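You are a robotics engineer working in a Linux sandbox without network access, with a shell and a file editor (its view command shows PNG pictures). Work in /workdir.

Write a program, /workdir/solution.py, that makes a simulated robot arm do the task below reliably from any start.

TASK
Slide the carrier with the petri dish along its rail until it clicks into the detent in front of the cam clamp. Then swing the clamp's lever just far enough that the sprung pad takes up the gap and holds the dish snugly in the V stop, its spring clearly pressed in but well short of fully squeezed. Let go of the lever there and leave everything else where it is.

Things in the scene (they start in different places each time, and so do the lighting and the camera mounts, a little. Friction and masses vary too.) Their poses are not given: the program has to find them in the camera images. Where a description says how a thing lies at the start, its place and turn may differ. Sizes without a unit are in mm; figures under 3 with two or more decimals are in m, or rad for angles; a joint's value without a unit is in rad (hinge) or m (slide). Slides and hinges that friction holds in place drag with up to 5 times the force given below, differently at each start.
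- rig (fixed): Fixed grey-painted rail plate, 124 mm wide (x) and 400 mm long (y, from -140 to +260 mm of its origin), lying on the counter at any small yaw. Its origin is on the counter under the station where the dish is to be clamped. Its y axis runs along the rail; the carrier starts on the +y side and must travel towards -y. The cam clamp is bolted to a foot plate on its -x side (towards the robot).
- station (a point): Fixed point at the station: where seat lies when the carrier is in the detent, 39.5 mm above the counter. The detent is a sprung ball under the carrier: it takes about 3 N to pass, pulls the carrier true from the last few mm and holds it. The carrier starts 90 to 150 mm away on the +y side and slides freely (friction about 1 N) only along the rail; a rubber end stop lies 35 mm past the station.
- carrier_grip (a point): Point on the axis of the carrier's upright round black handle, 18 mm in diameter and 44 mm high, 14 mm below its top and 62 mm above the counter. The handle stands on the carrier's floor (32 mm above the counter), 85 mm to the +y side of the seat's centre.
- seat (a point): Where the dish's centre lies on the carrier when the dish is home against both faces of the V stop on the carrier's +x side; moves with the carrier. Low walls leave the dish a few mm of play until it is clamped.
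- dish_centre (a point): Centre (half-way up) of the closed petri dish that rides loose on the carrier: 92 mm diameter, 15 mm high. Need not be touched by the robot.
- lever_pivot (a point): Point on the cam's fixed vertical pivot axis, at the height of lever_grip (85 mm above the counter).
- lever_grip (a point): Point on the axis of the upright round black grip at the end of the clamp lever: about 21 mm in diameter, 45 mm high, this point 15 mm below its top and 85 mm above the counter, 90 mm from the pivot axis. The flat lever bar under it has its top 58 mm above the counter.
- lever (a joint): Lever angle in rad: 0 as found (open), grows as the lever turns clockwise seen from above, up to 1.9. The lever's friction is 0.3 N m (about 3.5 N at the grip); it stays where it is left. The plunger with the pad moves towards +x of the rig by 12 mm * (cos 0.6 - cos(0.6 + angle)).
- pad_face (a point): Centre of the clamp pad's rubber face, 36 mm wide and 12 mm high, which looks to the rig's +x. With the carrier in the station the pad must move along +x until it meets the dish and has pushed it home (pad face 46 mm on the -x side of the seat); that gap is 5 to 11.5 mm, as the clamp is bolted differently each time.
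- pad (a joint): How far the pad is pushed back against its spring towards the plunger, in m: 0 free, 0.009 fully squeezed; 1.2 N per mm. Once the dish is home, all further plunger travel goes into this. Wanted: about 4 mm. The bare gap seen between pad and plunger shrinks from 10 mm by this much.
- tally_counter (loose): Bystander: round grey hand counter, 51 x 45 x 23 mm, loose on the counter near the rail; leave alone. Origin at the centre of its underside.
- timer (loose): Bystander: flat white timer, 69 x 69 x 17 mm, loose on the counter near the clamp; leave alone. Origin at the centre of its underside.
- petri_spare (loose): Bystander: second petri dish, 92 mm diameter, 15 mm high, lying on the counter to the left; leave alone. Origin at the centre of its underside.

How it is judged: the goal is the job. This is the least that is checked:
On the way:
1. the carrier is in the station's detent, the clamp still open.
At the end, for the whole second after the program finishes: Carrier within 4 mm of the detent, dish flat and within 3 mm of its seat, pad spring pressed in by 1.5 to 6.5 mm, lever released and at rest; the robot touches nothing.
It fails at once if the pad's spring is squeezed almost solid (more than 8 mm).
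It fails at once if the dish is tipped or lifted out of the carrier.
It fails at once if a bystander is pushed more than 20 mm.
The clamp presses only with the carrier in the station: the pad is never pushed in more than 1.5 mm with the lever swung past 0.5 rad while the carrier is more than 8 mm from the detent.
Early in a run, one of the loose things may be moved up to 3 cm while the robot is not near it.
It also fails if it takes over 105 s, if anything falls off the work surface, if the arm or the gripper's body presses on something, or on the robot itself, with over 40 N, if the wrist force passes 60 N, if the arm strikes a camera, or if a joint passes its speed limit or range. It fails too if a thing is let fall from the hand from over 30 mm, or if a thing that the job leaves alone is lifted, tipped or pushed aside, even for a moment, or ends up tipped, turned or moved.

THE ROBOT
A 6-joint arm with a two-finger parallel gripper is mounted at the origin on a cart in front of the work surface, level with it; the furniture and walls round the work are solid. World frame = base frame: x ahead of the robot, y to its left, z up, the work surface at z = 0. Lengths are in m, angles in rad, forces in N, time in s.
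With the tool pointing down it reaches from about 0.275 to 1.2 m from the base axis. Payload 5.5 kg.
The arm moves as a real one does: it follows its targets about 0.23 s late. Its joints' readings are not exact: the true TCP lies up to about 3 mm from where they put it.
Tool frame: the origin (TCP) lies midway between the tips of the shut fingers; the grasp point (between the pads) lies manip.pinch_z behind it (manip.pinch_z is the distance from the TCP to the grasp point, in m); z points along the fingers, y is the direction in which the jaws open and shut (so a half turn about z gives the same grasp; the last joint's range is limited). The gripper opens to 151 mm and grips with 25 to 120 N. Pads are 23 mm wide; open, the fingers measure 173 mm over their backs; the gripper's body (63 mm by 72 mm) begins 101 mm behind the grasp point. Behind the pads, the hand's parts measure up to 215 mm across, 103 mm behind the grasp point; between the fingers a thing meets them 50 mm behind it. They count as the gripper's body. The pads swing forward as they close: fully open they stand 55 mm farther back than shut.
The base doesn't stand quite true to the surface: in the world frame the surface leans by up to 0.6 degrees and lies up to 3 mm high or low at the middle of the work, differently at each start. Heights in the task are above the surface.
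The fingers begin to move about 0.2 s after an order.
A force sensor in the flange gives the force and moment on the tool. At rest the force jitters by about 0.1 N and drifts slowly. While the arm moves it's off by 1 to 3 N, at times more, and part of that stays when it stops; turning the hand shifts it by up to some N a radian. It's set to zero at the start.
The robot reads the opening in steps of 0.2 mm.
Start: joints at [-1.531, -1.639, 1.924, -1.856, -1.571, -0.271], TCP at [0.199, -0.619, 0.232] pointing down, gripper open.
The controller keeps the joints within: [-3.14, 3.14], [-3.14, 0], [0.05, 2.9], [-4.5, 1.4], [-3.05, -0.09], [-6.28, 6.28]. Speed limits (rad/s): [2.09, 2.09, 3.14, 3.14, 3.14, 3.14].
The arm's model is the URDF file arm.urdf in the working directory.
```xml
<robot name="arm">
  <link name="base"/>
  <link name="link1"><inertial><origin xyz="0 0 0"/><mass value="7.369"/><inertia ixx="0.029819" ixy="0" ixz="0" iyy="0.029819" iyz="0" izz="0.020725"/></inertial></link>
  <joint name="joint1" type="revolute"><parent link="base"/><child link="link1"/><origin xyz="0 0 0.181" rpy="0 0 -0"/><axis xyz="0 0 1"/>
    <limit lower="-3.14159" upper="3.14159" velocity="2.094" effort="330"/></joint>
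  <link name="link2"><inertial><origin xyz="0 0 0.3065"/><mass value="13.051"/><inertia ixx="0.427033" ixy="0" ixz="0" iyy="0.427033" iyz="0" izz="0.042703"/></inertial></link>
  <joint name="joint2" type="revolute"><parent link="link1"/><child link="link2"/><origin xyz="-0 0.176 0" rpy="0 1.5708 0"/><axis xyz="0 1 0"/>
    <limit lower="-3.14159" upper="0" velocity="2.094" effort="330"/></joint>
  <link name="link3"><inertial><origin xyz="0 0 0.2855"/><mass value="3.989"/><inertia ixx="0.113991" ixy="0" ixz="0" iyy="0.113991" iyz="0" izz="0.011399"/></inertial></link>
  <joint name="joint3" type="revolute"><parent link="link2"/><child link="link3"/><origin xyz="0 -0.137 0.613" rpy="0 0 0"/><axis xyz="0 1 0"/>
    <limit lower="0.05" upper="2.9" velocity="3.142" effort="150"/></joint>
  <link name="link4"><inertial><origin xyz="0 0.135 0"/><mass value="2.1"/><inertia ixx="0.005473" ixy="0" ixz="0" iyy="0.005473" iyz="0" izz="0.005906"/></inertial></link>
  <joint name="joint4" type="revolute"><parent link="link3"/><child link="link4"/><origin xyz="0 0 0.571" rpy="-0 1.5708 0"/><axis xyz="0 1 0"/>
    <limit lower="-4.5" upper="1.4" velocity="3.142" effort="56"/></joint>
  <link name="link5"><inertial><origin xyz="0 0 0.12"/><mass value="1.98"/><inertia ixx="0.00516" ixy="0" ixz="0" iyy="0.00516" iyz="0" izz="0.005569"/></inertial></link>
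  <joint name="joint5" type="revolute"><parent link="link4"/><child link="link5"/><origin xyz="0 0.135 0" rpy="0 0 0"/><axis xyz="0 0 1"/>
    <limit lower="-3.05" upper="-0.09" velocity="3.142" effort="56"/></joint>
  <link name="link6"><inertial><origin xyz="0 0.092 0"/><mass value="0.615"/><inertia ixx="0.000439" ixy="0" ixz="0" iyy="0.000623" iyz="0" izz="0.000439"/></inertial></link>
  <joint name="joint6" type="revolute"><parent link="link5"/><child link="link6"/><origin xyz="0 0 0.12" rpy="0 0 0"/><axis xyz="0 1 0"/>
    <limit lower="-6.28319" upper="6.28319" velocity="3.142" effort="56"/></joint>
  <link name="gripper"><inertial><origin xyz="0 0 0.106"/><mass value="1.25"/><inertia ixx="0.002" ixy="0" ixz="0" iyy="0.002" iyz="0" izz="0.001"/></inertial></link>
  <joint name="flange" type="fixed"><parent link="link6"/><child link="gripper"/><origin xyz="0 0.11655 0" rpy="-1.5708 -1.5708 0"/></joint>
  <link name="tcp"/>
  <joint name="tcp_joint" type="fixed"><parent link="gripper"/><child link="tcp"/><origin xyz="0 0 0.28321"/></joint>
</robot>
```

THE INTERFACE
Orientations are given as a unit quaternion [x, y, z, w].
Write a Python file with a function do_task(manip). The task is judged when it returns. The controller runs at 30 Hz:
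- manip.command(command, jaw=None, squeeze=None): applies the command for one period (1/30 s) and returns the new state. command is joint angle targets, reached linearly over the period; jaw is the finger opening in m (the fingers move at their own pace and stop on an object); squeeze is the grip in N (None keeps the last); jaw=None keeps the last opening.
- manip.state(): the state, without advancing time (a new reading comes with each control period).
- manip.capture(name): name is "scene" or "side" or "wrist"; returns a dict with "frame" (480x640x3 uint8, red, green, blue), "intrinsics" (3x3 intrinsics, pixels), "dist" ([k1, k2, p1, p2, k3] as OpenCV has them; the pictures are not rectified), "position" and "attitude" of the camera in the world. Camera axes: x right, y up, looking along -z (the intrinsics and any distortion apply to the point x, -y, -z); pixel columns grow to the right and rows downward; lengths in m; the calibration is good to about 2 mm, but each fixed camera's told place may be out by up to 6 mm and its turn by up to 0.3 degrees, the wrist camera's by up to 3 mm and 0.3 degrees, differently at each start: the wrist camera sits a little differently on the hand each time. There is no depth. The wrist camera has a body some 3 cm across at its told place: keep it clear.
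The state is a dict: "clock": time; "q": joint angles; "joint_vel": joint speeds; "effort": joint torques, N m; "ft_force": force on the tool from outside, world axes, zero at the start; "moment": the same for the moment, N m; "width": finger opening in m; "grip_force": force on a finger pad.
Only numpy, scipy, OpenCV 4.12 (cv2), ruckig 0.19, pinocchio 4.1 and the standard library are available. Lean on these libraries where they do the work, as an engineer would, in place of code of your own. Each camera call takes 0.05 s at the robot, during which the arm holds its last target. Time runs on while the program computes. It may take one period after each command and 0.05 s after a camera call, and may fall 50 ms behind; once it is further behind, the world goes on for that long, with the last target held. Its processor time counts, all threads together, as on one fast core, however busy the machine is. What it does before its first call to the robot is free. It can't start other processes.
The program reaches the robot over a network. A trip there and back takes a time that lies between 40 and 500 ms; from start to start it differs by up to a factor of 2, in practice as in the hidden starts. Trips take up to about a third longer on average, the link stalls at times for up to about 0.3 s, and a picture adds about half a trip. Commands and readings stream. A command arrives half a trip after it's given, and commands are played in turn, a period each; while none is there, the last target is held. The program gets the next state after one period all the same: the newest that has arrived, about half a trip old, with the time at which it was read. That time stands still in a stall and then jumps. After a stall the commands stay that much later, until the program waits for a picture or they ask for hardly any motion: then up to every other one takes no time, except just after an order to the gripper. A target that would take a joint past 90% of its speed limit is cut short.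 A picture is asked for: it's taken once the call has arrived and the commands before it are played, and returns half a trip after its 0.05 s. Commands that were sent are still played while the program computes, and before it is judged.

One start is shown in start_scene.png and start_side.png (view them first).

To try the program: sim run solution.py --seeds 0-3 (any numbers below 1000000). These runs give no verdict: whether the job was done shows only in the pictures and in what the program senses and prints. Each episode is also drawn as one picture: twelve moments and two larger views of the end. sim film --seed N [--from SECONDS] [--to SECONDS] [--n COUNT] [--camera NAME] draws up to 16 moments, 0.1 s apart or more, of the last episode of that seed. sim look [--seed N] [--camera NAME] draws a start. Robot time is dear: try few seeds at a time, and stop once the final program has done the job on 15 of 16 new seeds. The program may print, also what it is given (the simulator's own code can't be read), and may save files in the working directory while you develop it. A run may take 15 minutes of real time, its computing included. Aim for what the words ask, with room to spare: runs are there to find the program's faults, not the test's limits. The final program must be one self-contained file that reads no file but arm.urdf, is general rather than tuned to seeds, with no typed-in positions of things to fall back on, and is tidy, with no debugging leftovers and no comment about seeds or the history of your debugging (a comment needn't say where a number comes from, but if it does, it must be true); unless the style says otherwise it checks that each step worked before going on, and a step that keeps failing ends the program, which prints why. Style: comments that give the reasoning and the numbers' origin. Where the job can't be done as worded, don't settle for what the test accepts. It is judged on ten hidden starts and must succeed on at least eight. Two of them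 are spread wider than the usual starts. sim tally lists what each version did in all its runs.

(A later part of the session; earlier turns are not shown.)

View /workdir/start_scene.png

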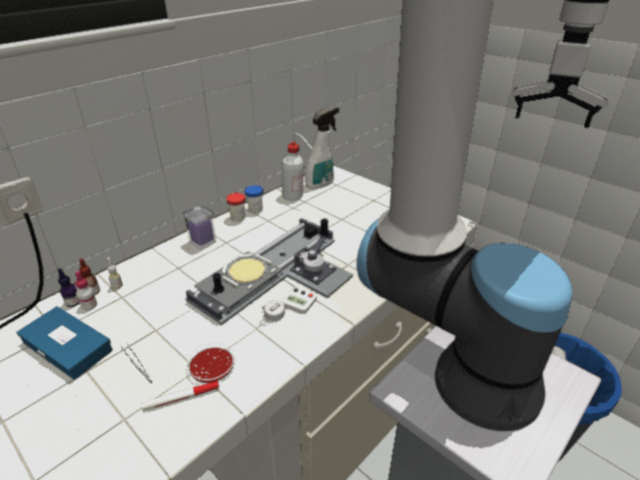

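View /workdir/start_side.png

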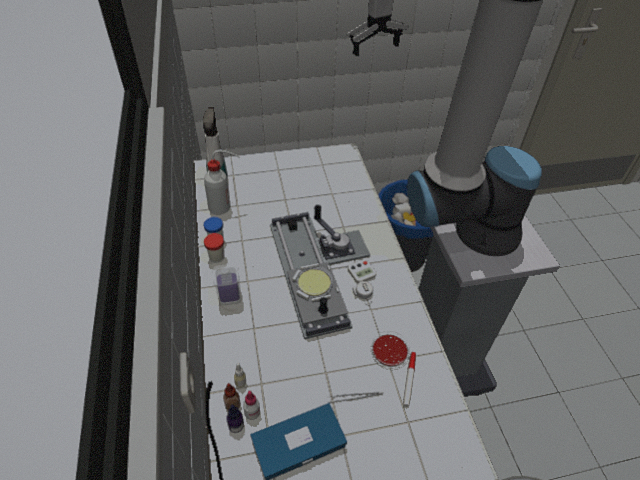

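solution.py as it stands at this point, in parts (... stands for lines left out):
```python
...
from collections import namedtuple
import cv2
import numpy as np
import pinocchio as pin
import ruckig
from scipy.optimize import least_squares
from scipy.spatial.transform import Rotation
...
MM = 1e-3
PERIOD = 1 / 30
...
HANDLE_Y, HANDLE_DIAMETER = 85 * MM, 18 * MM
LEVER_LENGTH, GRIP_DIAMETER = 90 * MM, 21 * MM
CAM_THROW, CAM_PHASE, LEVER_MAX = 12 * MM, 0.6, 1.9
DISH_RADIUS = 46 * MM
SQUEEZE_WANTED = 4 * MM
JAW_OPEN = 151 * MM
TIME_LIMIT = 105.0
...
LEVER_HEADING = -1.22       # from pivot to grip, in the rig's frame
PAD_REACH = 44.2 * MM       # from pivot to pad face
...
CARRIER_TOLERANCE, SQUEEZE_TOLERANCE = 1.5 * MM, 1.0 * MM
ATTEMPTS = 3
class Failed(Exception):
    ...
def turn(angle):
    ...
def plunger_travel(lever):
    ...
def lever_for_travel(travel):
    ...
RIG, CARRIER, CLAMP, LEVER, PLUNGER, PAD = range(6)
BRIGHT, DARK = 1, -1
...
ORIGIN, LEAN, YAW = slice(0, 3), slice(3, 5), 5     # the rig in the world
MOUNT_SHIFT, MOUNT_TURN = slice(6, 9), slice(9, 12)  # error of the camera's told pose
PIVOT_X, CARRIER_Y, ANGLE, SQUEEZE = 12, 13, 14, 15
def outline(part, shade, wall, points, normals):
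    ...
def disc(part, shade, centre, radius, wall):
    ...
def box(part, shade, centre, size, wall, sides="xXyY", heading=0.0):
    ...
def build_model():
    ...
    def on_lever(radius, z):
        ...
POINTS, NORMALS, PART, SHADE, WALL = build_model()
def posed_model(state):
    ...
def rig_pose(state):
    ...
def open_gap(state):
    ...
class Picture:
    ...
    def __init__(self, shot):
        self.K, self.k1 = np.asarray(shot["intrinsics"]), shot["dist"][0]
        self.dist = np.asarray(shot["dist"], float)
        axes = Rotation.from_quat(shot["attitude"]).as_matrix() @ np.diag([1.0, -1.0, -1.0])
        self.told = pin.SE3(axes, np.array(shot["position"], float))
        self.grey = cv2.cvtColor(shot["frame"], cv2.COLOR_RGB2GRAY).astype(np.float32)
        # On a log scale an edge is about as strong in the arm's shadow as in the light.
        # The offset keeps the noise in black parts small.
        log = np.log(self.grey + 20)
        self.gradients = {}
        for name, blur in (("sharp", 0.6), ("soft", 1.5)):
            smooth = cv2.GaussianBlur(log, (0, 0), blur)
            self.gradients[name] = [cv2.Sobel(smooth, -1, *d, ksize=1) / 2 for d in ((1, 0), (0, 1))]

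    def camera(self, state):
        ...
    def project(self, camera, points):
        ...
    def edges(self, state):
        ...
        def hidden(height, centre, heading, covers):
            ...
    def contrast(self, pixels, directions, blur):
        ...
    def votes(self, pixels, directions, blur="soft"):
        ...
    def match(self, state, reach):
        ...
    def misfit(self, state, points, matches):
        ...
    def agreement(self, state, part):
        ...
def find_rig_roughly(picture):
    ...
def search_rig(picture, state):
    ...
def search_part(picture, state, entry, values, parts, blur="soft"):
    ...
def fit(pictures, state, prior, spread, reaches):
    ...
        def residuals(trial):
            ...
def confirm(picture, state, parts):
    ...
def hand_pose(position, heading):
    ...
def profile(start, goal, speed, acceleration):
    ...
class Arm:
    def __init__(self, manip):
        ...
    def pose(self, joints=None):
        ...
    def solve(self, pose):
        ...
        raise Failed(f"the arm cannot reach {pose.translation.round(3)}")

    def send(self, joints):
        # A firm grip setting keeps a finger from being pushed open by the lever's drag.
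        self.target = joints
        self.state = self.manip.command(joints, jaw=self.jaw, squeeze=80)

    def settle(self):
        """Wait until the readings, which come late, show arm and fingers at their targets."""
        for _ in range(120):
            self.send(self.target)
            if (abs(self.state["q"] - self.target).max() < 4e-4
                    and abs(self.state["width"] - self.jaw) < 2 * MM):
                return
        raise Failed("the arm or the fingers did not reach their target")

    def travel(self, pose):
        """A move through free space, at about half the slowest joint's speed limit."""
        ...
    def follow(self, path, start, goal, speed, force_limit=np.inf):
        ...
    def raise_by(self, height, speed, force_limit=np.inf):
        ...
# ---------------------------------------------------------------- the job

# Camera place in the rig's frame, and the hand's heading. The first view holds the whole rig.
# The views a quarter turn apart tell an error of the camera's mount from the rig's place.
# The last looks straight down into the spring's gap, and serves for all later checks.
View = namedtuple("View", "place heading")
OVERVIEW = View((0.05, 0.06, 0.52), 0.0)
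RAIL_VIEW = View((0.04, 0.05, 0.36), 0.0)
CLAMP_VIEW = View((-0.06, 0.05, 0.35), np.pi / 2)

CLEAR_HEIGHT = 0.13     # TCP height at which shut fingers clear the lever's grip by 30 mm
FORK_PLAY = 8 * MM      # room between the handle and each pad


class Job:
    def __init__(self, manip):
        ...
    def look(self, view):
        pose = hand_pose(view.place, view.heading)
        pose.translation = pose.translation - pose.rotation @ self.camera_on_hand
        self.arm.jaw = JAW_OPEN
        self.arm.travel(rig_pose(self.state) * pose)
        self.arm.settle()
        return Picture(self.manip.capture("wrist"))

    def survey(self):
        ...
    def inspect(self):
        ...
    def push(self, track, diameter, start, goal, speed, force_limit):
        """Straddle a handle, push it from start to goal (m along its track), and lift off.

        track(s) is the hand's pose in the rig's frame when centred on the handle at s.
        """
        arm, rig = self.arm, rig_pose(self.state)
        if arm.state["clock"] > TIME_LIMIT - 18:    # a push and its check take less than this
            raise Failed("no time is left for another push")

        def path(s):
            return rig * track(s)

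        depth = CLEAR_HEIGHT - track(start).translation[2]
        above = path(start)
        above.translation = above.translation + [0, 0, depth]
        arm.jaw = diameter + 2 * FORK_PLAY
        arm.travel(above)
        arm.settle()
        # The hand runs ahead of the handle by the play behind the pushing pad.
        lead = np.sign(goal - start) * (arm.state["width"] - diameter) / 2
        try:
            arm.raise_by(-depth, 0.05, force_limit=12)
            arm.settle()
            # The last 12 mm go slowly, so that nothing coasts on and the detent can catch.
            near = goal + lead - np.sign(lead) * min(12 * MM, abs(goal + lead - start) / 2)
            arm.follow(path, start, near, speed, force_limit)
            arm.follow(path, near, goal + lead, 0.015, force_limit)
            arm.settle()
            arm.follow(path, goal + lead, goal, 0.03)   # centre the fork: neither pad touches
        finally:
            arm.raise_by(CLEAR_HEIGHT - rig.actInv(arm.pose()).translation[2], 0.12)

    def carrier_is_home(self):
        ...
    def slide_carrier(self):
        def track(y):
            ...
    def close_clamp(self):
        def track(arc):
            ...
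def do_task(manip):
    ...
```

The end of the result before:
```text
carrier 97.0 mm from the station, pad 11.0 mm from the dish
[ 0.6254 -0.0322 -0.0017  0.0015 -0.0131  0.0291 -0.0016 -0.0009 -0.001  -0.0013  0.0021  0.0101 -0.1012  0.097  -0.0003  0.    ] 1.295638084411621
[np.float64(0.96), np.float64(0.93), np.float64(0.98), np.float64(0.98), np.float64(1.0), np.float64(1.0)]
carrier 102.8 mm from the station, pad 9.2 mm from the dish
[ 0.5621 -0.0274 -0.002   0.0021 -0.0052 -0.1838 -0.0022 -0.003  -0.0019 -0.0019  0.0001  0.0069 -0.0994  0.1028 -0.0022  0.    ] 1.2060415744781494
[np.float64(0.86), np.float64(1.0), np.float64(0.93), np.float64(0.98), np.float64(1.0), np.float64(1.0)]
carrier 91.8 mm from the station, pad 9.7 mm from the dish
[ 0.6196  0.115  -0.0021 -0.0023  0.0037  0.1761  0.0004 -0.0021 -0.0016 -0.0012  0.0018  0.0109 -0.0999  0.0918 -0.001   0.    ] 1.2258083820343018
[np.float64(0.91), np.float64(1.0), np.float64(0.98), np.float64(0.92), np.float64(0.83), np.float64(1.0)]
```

```bash
cd /workdir; sed -i 's/RAIL_VIEW = View((0.04, 0.05, 0.36), 0.0)/RAIL_VIEW = View((0.04, -0.03, 0.35), 0.0)/' solution.py
cat > dev/rec.txt <<'E'

_do=do_task
def do_task(manip):
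    import pickle
    log=[];shots=[]
    class W:
        def state(s): return manip.state()
        def capture(s,n):
            c=manip.capture(n); shots.append(c); return c
        def command(s,q,**k):
            st=manip.command(q,**k); log.append((q.copy(),st)); return st
    states=[]
    oi,os_=Job.inspect,Job.survey
    def ins(s):
        try: oi(s)
        finally: states.append(s.state.copy()); p=Picture(shots[-1]); print('   t',round(s.arm.state['clock'],1),[round(float(p.agreement(s.state,k)),2) for k in range(6)],'expected',round((plunger_travel(s.state[ANGLE])-open_gap(s.state))/MM,2),'want angle',round(lever_for_travel(open_gap(s.state)+.004),3),round(s.state[ANGLE],3))
    def sur(s):
        try: os_(s)
        finally: states.append(s.state.copy()); print('   ',s.state.round(4).tolist())
    Job.inspect,Job.survey=ins,sur
    try: _do(W())
    finally:
        n='dev/r_%d.pkl'%(shots[1]['position'][0]*1e6); print('   ',n); pickle.dump((log,shots,states),open(n,'wb'))
E
cat solution.py dev/rec.txt > trial.py; sim run trial.py --seeds 1
```

```text
seed 1: ran (28.91 s, 0.94 s of it while the program computed)
  peaks (forces smoothed over 0.04 s; joint_speed as a share of its limit): {'wrist_N': 5.66, 'joint_speed': 0.52}
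  printed:
    carrier 91.8 mm from the station, pad 9.7 mm from the dish
        [0.6198, 0.115, -0.002, -0.002, 0.0035, 0.1747, 0.0006, -0.0017, -0.0016, 0.0002, 0.0012, 0.012, -0.0999, 0.0918, -0.0016, 0.0]
    stopped: the arm or the fingers did not reach their target
        dev/r_715771.pkl
seed 1 drawn, picture: /workdir/pics/film_6_1.png
1 run
```

```bash
cd /workdir/dev; cat > lg.py <<'E'
import sys,pickle; sys.path.insert(0,'..')
from solution import *
np.set_printoptions(precision=4,suppress=True,linewidth=160)
log,shots,states=pickle.load(open(sys.argv[1],'rb')); M=pin.buildModelFromUrdf('../arm.urdf');D=M.createData();F=M.getFrameId('tcp')
rig=rig_pose(states[0])
for q,s in log[::int(sys.argv[2])]:
    if not float(sys.argv[3])<s['clock']<float(sys.argv[4]): continue
    pin.framesForwardKinematics(M,D,s['q']); p=rig.actInv(D.oMf[F]).translation
    print('%.2f'%s['clock'],(p*1e3).round(1),'%.4f'%abs(q-s['q']).max(),(rig.rotation.T@s['ft_force']).round(1),round(s['width']*1e3,1),round(s['grip_force'],1))
E
python3 lg.py r_715771.pkl 6 13 30
```

```text
13.10 [-65.1 -38.7 127.1] 0.0805 [-2.5  6.8 -0.2] 150.8 0.0
13.31 [-65.1 -38.6 127.1] 0.2524 [-2.5  6.9 -0. ] 150.8 0.0
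13.50 [-64.6 -37.7 127.2] 0.4606 [-2.8  7.1  0.4] 138.6 0.0
13.70 [-61.2 -31.4 127.5] 0.6125 [-3.   6.3 -1. ] 106.5 0.0
13.90 [-53.9 -16.9 128.2] 0.6804 [-1.9  6.7 -0.3] 69.8 0.0
14.10 [-44.7   3.3 129. ] 0.6972 [-1.8  6.9  0.1] 37.9 0.0
14.30 [-35.6  25.5 129.7] 0.7005 [-0.7  6.5 -0.2] 34.0 0.0
14.50 [-27.3  48.8 130.2] 0.7011 [-0.6  8.  -1.3] 34.0 0.0
14.71 [-19.6  74.  130.6] 0.6850 [0.7 6.8 0.3] 34.0 0.0
14.89 [-13.6  96.8 130.7] 0.6247 [1.1 5.5 0.4] 34.0 0.0
15.11 [ -7.7 124.5 130.7] 0.4309 [1.1 4.5 0.5] 34.0 0.0
15.31 [ -3.6 149.2 130.4] 0.2251 [ 1.5  5.8 -1. ] 34.0 0.0
15.51 [ -1.3 166.9 130.2] 0.0799 [ 2.3  5.5 -0.3] 34.0 0.0
15.70 [ -0.5 174.4 130. ] 0.0195 [ 1.5  4.4 -0.3] 34.0 0.0
15.91 [ -0.3 176.3 130. ] 0.0035 [ 1.6  5.1 -0.4] 34.0 0.0
16.11 [ -0.3 176.6 130. ] 0.0006 [1.2 4.1 0.1] 34.0 0.0
16.31 [ -0.3 176.7 130. ] 0.0009 [1.3 4.4 0.1] 34.0 0.0
16.51 [ -0.3 176.7 130. ] 0.0122 [1.3 4.3 0.1] 34.0 0.0
16.71 [ -0.3 176.7 130. ] 0.0314 [ 1.4  4.5 -0.1] 34.0 0.0
16.91 [ -0.2 176.7 129.3] 0.0495 [1.6 4.3 0. ] 34.0 0.0
17.10 [ -0.2 176.7 124.7] 0.0600 [2.  5.2 0.3] 34.0 0.0
17.28 [ -0.2 176.7 116.9] 0.0647 [2.4 4.4 0.5] 34.0 0.0
17.51 [ -0.2 176.7 106.1] 0.0632 [ 2.1  4.4 -0.3] 34.0 0.0
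17.71 [ -0.1 176.7  96.2] 0.0636 [ 2.3  5.6 -0.2] 34.0 0.0
17.92 [ -0.1 176.8  85.9] 0.0617 [2.4 4.9 0.3] 34.0 0.0
18.11 [ -0.  176.8  76.5] 0.0495 [2.7 4.6 0.6] 34.0 0.0
18.31 [ -0.  176.8  66.6] 0.0297 [2.2 4.5 0.1] 34.0 0.0
18.48 [ -0.  176.8  58.6] 0.0137 [1.8 4.8 0.3] 34.0 0.0
18.71 [ -0.1 176.8  53.3] 0.0028 [2.2 4.2 0.2] 34.0 0.0
18.91 [ -0.  176.8  52.2] 0.0005 [2.3 4.2 0.1] 34.0 0.0
19.11 [ -0.  176.8  52. ] 0.0009 [2.  4.  0.3] 34.0 0.0
19.27 [  0.  176.8  52. ] 0.0118 [2.2 4.  0.2] 34.0 0.0
19.49 [ -0.  176.8  52. ] 0.0303 [2.4 4.1 0.4] 34.0 0.0
19.70 [ -0.  175.6  52. ] 0.0473 [1.4 4.5 0.5] 34.0 0.0
19.89 [  0.  169.6  52. ] 0.0568 [ 2.2  5.6 -0.1] 34.0 0.2
20.11 [  0.  158.3  52. ] 0.0578 [ 2.4  6.7 -0.7] 34.0 0.6
20.30 [  0.1 147.2  52. ] 0.0593 [ 2.5  6.3 -1.2] 34.0 0.6
20.51 [  0.1 135.2  52. ] 0.0592 [ 3.5  6.4 -0.5] 34.0 0.6
20.71 [  0.1 123.4  52. ] 0.0536 [ 3.1  6.3 -0.3] 34.0 0.6
20.90 [  0.1 112.1  52. ] 0.0370 [ 2.7  5.3 -1.1] 34.0 0.6
21.09 [  0.1 100.9  52. ] 0.0202 [ 3.2  5.5 -0.5] 34.0 0.6
21.29 [ 0.1 92.6 52.1] 0.0110 [ 3.2  6.3 -0.3] 34.0 0.4
21.50 [ 0.1 89.9 52.1] 0.0112 [ 3.3 10.6 -0.2] 34.0 2.6
21.70 [ 0.1 88.7 52.1] 0.0138 [ 3.6 10.2 -0.2] 34.0 2.6
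21.91 [ 0.1 86.2 52.1] 0.0137 [ 3.3  8.8 -0.7] 34.0 1.9
22.11 [ 0.1 83.3 52.1] 0.0100 [ 3.7  7.2 -0.7] 34.0 0.9
22.30 [ 0.1 80.5 52. ] 0.0056 [2.4 5.1 0.4] 34.0 0.0
22.49 [-0.  78.2 52. ] 0.0020 [2.  5.  0.6] 34.0 0.0
22.69 [-0.  77.5 52. ] 0.0005 [2.2 8.4 0.7] 34.0 1.5
22.91 [-0.  77.4 52. ] 0.0006 [2.3 9.5 0.8] 34.0 2.0
23.10 [-0.  77.4 52. ] 0.0006 [2.2 9.5 0.8] 34.0 2.1
23.29 [-0.  77.4 52. ] 0.0007 [2.4 9.6 0.8] 34.0 2.1
23.51 [-0.  77.4 52. ] 0.0006 [2.3 9.7 0.9] 34.0 2.1
23.72 [-0.  77.4 52. ] 0.0007 [2.3 9.6 0.7] 34.0 2.1
23.90 [-0.  77.4 52. ] 0.0006 [2.4 9.6 0.8] 34.0 2.1
24.09 [-0.  77.4 52. ] 0.0007 [2.5 9.8 0.8] 34.0 2.1
24.31 [-0.  77.4 52. ] 0.0007 [2.3 9.7 0.7] 34.0 2.1
24.49 [-0.  77.4 52. ] 0.0006 [2.5 9.7 0.7] 34.0 2.1
24.71 [-0.  77.4 52. ] 0.0006 [2.2 9.6 0.5] 34.0 2.1
24.91 [ 0.  77.4 52. ] 0.0007 [2.3 9.6 0.6] 34.0 2.1
25.11 [-0.  77.4 52. ] 0.0007 [2.4 9.6 0.7] 34.0 2.1
25.31 [-0.  77.4 52. ] 0.0006 [2.5 9.5 0.7] 34.0 2.1
25.51 [-0.  77.4 52. ] 0.0007 [2.6 9.9 0.8] 34.0 2.1
25.68 [-0.  77.4 52. ] 0.0007 [2.4 9.7 0.6] 34.0 2.1
25.90 [-0.  77.4 52. ] 0.0007 [2.4 9.8 0.9] 34.0 2.1
26.09 [-0.  77.4 52. ] 0.0006 [2.3 9.6 0.8] 34.0 2.1
26.31 [-0.  77.4 52. ] 0.0073 [2.4 9.6 0.7] 34.0 2.1
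26.50 [-0.  77.4 52. ] 0.0449 [2.3 9.8 0.7] 34.0 2.1
26.70 [-0.  77.4 52.1] 0.0923 [ 2.9  9.5 -0.9] 34.0 2.0
26.91 [-0.6 77.4 57. ] 0.1261 [ 1.9  8.4 -4.3] 34.0 1.8
27.12 [-0.4 77.3 74.1] 0.1116 [ 1.5  3.8 -0. ] 34.0 0.0
```

```bash
cd /workdir; python3 - <<'E'
s=open('solution.py').read()
s=s.replace('''    def settle(self):
        """Wait until the readings, which come late, show arm and fingers at their targets."""
        for _ in range(120):
            self.send(self.target)
            if (abs(self.state["q"] - self.target).max() < 4e-4
''','''    def settle(self, tolerance=4e-4, dwell=0.0):
        """Wait until the readings, which come late, show arm and fingers at their targets."""
        for _ in range(round(dwell / PERIOD)):
            self.send(self.target)
        for _ in range(120):
            self.send(self.target)
            if (abs(self.state["q"] - self.target).max() < tolerance
''')
s=s.replace('''            arm.settle()
            arm.follow(path, goal + lead''','''            arm.settle(tolerance=6e-3, dwell=0.5)       # the joints give a little under load
            arm.follow(path, goal + lead''')
s=s.replace("self.K, self.k1 = np.asarray(shot[\"intrinsics\"]), shot[\"dist\"][0]\n        self.dist = np.asarray(shot[\"dist\"], float)","self.K, self.dist = np.asarray(shot[\"intrinsics\"]), np.asarray(shot[\"dist\"])")
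open('solution.py','w').write(s)
E
cat solution.py dev/rec.txt > trial.py; sim run trial.py --seeds 1-2
```

```text
seed 1: ran (43.76 s, 1.25 s of it while the program computed)
  peaks (forces smoothed over 0.04 s; joint_speed as a share of its limit): {'wrist_N': 10.88, 'joint_speed': 0.52}
  printed:
    carrier 91.8 mm from the station, pad 9.7 mm from the dish
        [0.6198, 0.115, -0.002, -0.002, 0.0035, 0.1747, 0.0006, -0.0017, -0.0016, 0.0002, 0.0012, 0.012, -0.0999, 0.0918, -0.0016, 0.0]
    carrier +0.0 mm from the station, lever at -0.00 rad, spring in by 0.1 mm
       t 27.7 [0.88, 1.0, 0.98, 0.92, 0.96, 1.0] expected -9.7 want angle 1.293 -0.0
    carrier +0.0 mm from the station, lever at 1.28 rad, spring in by 2.8 mm
       t 41.5 [0.86, 1.0, 0.97, 0.94, 0.85, 0.88] expected 3.92 want angle 1.292 1.284
    done: the dish is clamped in the station
        dev/r_715771.pkl
seed 2: ran (42.53 s, 1.1 s of it while the program computed)
  peaks (forces smoothed over 0.04 s; joint_speed as a share of its limit): {'wrist_N': 13.56, 'joint_speed': 0.51}
  printed:
    carrier 102.8 mm from the station, pad 9.2 mm from the dish
        [0.5624, -0.0275, -0.0021, 0.0025, -0.0051, -0.1837, -0.002, -0.0028, -0.0018, -0.0009, -0.0001, 0.0068, -0.0994, 0.1028, -0.0018, 0.0]
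    carrier +0.1 mm from the station, lever at 0.00 rad, spring in by 0.1 mm
       t 26.8 [0.83, 1.0, 0.92, 1.0, 1.0, 1.0] expected -9.15 want angle 1.245 0.001
    carrier +0.1 mm from the station, lever at 1.24 rad, spring in by 3.1 mm
       t 40.4 [0.9, 1.0, 0.94, 0.98, 1.0, 0.91] expected 3.9 want angle 1.244 1.235
    done: the dish is clamped in the station
        dev/r_710208.pkl
seed 1 drawn, picture: /workdir/pics/film_8_1.png
seed 2 drawn, picture: /workdir/pics/film_8_2.png
2 run
```

```bash
cd /workdir/dev; cat > zoom.py <<'E'
import sys,pickle; sys.path.insert(0,'..')
from solution import *
def rect(p,st,z,x0,x1,y0,y1,res):
    X,Y=np.meshgrid(np.arange(x0,x1,res),np.arange(y1,y0,-res)); g=p.project(p.camera(st),np.stack([X,Y,X*0+z],-1)*MM).astype(np.float32)
    im=cv2.remap(p.frame,g,None,cv2.INTER_CUBIC); im=(255*(im/255.)**.6).astype(np.uint8)
    for x in range(int(x0),int(x1)): cv2.line(im,(round((x-x0)/res),0),(round((x-x0)/res),25 if x%10==0 else 14 if x%5==0 else 6),(255,0,0))
    i,uv,_=p.edges(st); P=posed_model(st)[0][i]; c=p.camera(st).translation; P=(P+(c-P)*((z*MM-P[:,2])/(c[2]-P[:,2]))[:,None])/MM
    for q,k in zip(P,i):
        if PART[k]>=PLUNGER: cv2.circle(im,(round((q[0]-x0)/res),round((y1-q[1])/res)),2,(0,255,0),-1)
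    return im
if __name__=='__main__':
  rows=[]
  for f in sys.argv[1:]:
    log,shots,states=pickle.load(open(f,'rb')); r=[]
    for s,st in zip(shots[-2:],states[-2:]):
        p=Picture(s); p.frame=s['frame']; r.append(rect(p,st,45,-100,-20,-25,25,.1))
    rows.append(np.hstack(r))
  cv2.imwrite('t.png',np.vstack(rows)[...,::-1])
E
python3 zoom.py r_715771.pkl r_710208.pkl; python3 lg.py r_710208.pkl 6 30 39
```

View /workdir/dev/t.png

View /workdir/pics/film_8_2.png

```text
30.02 [-68.3 -84.3 129.5] 0.0426 [-2.8  0.   0.1] 37.1 0.0
30.20 [-68.3 -84.4 126.2] 0.0581 [-2.5  1.   0.4] 37.1 0.0
30.42 [-68.3 -84.4 117.6] 0.0621 [-2.4  0.6  0.2] 37.1 0.0
30.62 [-68.4 -84.4 108.2] 0.0642 [-3.2  0.5  0.2] 37.1 0.0
30.63 [-68.4 -84.4 107.5] 0.0814 [-3.   0.3  0.3] 37.1 0.0
31.01 [-68.6 -84.4  90.2] 0.0444 [-2.6  0.3  0.1] 37.1 0.0
31.23 [-68.5 -84.5  85.3] 0.0324 [-2.   0.3  0.3] 37.1 0.0
31.43 [-68.6 -84.5  78.1] 0.0151 [-2.4  0.8  0.6] 37.1 0.0
31.62 [-68.7 -84.5  73.4] 0.0039 [-2.4  0.8 -0. ] 37.1 0.0
31.82 [-68.6 -84.5  72.2] 0.0008 [-2.4  1.   0.2] 37.1 0.0
32.02 [-68.6 -84.5  72. ] 0.0019 [-2.9  1.   0.3] 37.1 0.0
32.23 [-68.6 -84.5  72. ] 0.0463 [-2.7  1.   0.3] 37.1 0.0
32.42 [-68.7 -84.5  72. ] 0.1389 [-2.7  0.9  0.2] 37.1 0.0
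32.62 [-70.4 -85.2  72. ] 0.2192 [-2.4  0.3  0.2] 37.1 0.0
32.81 [-75.9 -86.7  72. ] 0.2643 [-1.7  1.  -0.5] 37.1 0.0
33.02 [-83.2 -88.2  72.2] 0.2853 [ 8.7  5.  -5.4] 37.1 5.5
33.23 [-93.  -89.4  72.3] 0.2912 [ 9.4  2.5 -7.1] 37.1 5.6
33.41 [-101.9  -89.7   72.3] 0.3067 [ 9.3  2.  -7.4] 37.1 5.6
33.62 [-112.6  -88.8   72.4] 0.3055 [ 9.5 -0.3 -7.1] 37.1 5.7
33.82 [-121.8  -86.9   72.4] 0.3176 [ 9.1 -1.3 -7.6] 37.1 5.7
34.02 [-131.6  -83.8   72.4] 0.3215 [ 9.4 -2.9 -7.6] 37.1 5.8
34.22 [-140.2  -79.9   72.4] 0.3309 [ 9.2 -3.5 -6.9] 37.1 5.8
34.42 [-148.7  -75.    72.4] 0.2745 [ 7.6 -4.6 -6.2] 37.1 5.8
34.62 [-156.6  -69.1   72.4] 0.1621 [ 7.2 -6.2 -6.5] 37.1 5.8
34.82 [-162.8  -63.5   72.4] 0.0781 [ 7.5 -6.8 -5.3] 37.1 5.9
35.02 [-165.5  -60.8   72.4] 0.0668 [ 7.2 -6.4 -5.7] 37.1 5.8
35.21 [-166.5  -59.7   72.4] 0.0864 [ 8.  -5.9 -5.5] 37.1 5.7
35.40 [-167.8  -58.3   72.4] 0.0988 [ 7.6 -6.6 -5.1] 37.1 5.7
35.61 [-169.5  -56.1   72.4] 0.0851 [ 7.8 -7.1 -5. ] 37.1 5.8
35.83 [-171.4  -53.6   72.4] 0.0473 [ 8.  -7.1 -4.4] 37.1 5.8
36.02 [-172.8  -51.7   72.4] 0.0181 [ 7.1 -7.  -4.6] 37.1 5.8
36.23 [-173.5  -50.8   72.4] 0.0039 [ 6.8 -7.5 -5.2] 37.1 5.8
36.41 [-173.6  -50.6   72.4] 0.0024 [ 6.7 -7.5 -5.2] 37.1 5.8
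36.61 [-173.6  -50.5   72.4] 0.0415 [ 6.8 -7.5 -5.2] 37.1 5.8
36.83 [-173.6  -50.6   72.4] 0.0891 [ 6.  -7.1 -4.7] 37.1 5.5
37.01 [-173.3  -51.3   72.2] 0.0842 [-0.6 -0.8  0.6] 37.1 1.1
37.23 [-171.6  -53.7   71.9] 0.0397 [-1.   1.7 -0.7] 37.1 0.0
37.42 [-170.1  -55.6   71.9] 0.0543 [-1.6  2.3 -0.1] 37.1 0.0
37.59 [-169.9  -56.1   72.5] 0.1086 [-0.9  1.2  0.2] 37.1 0.0
37.83 [-169.7  -56.2   82.1] 0.1139 [-0.6  1.4 -0.9] 37.1 0.0
38.01 [-169.3  -56.3   93. ] 0.0893 [-1.   1.6  0.5] 37.1 0.0
38.23 [-169.5  -56.2  105.9] 0.0500 [-1.3  1.3 -0.1] 37.1 0.0
38.41 [-169.2  -56.2  120.6] 0.1768 [-1.2  1.   0.2] 37.1 0.0
38.61 [-169.2  -56.1  127.9] 0.3826 [-1.3  1.8 -0.1] 37.1 0.0
38.83 [-165.6  -55.9  130.1] 0.5603 [-2.3  1.6 -0.6] 68.6 0.0
```

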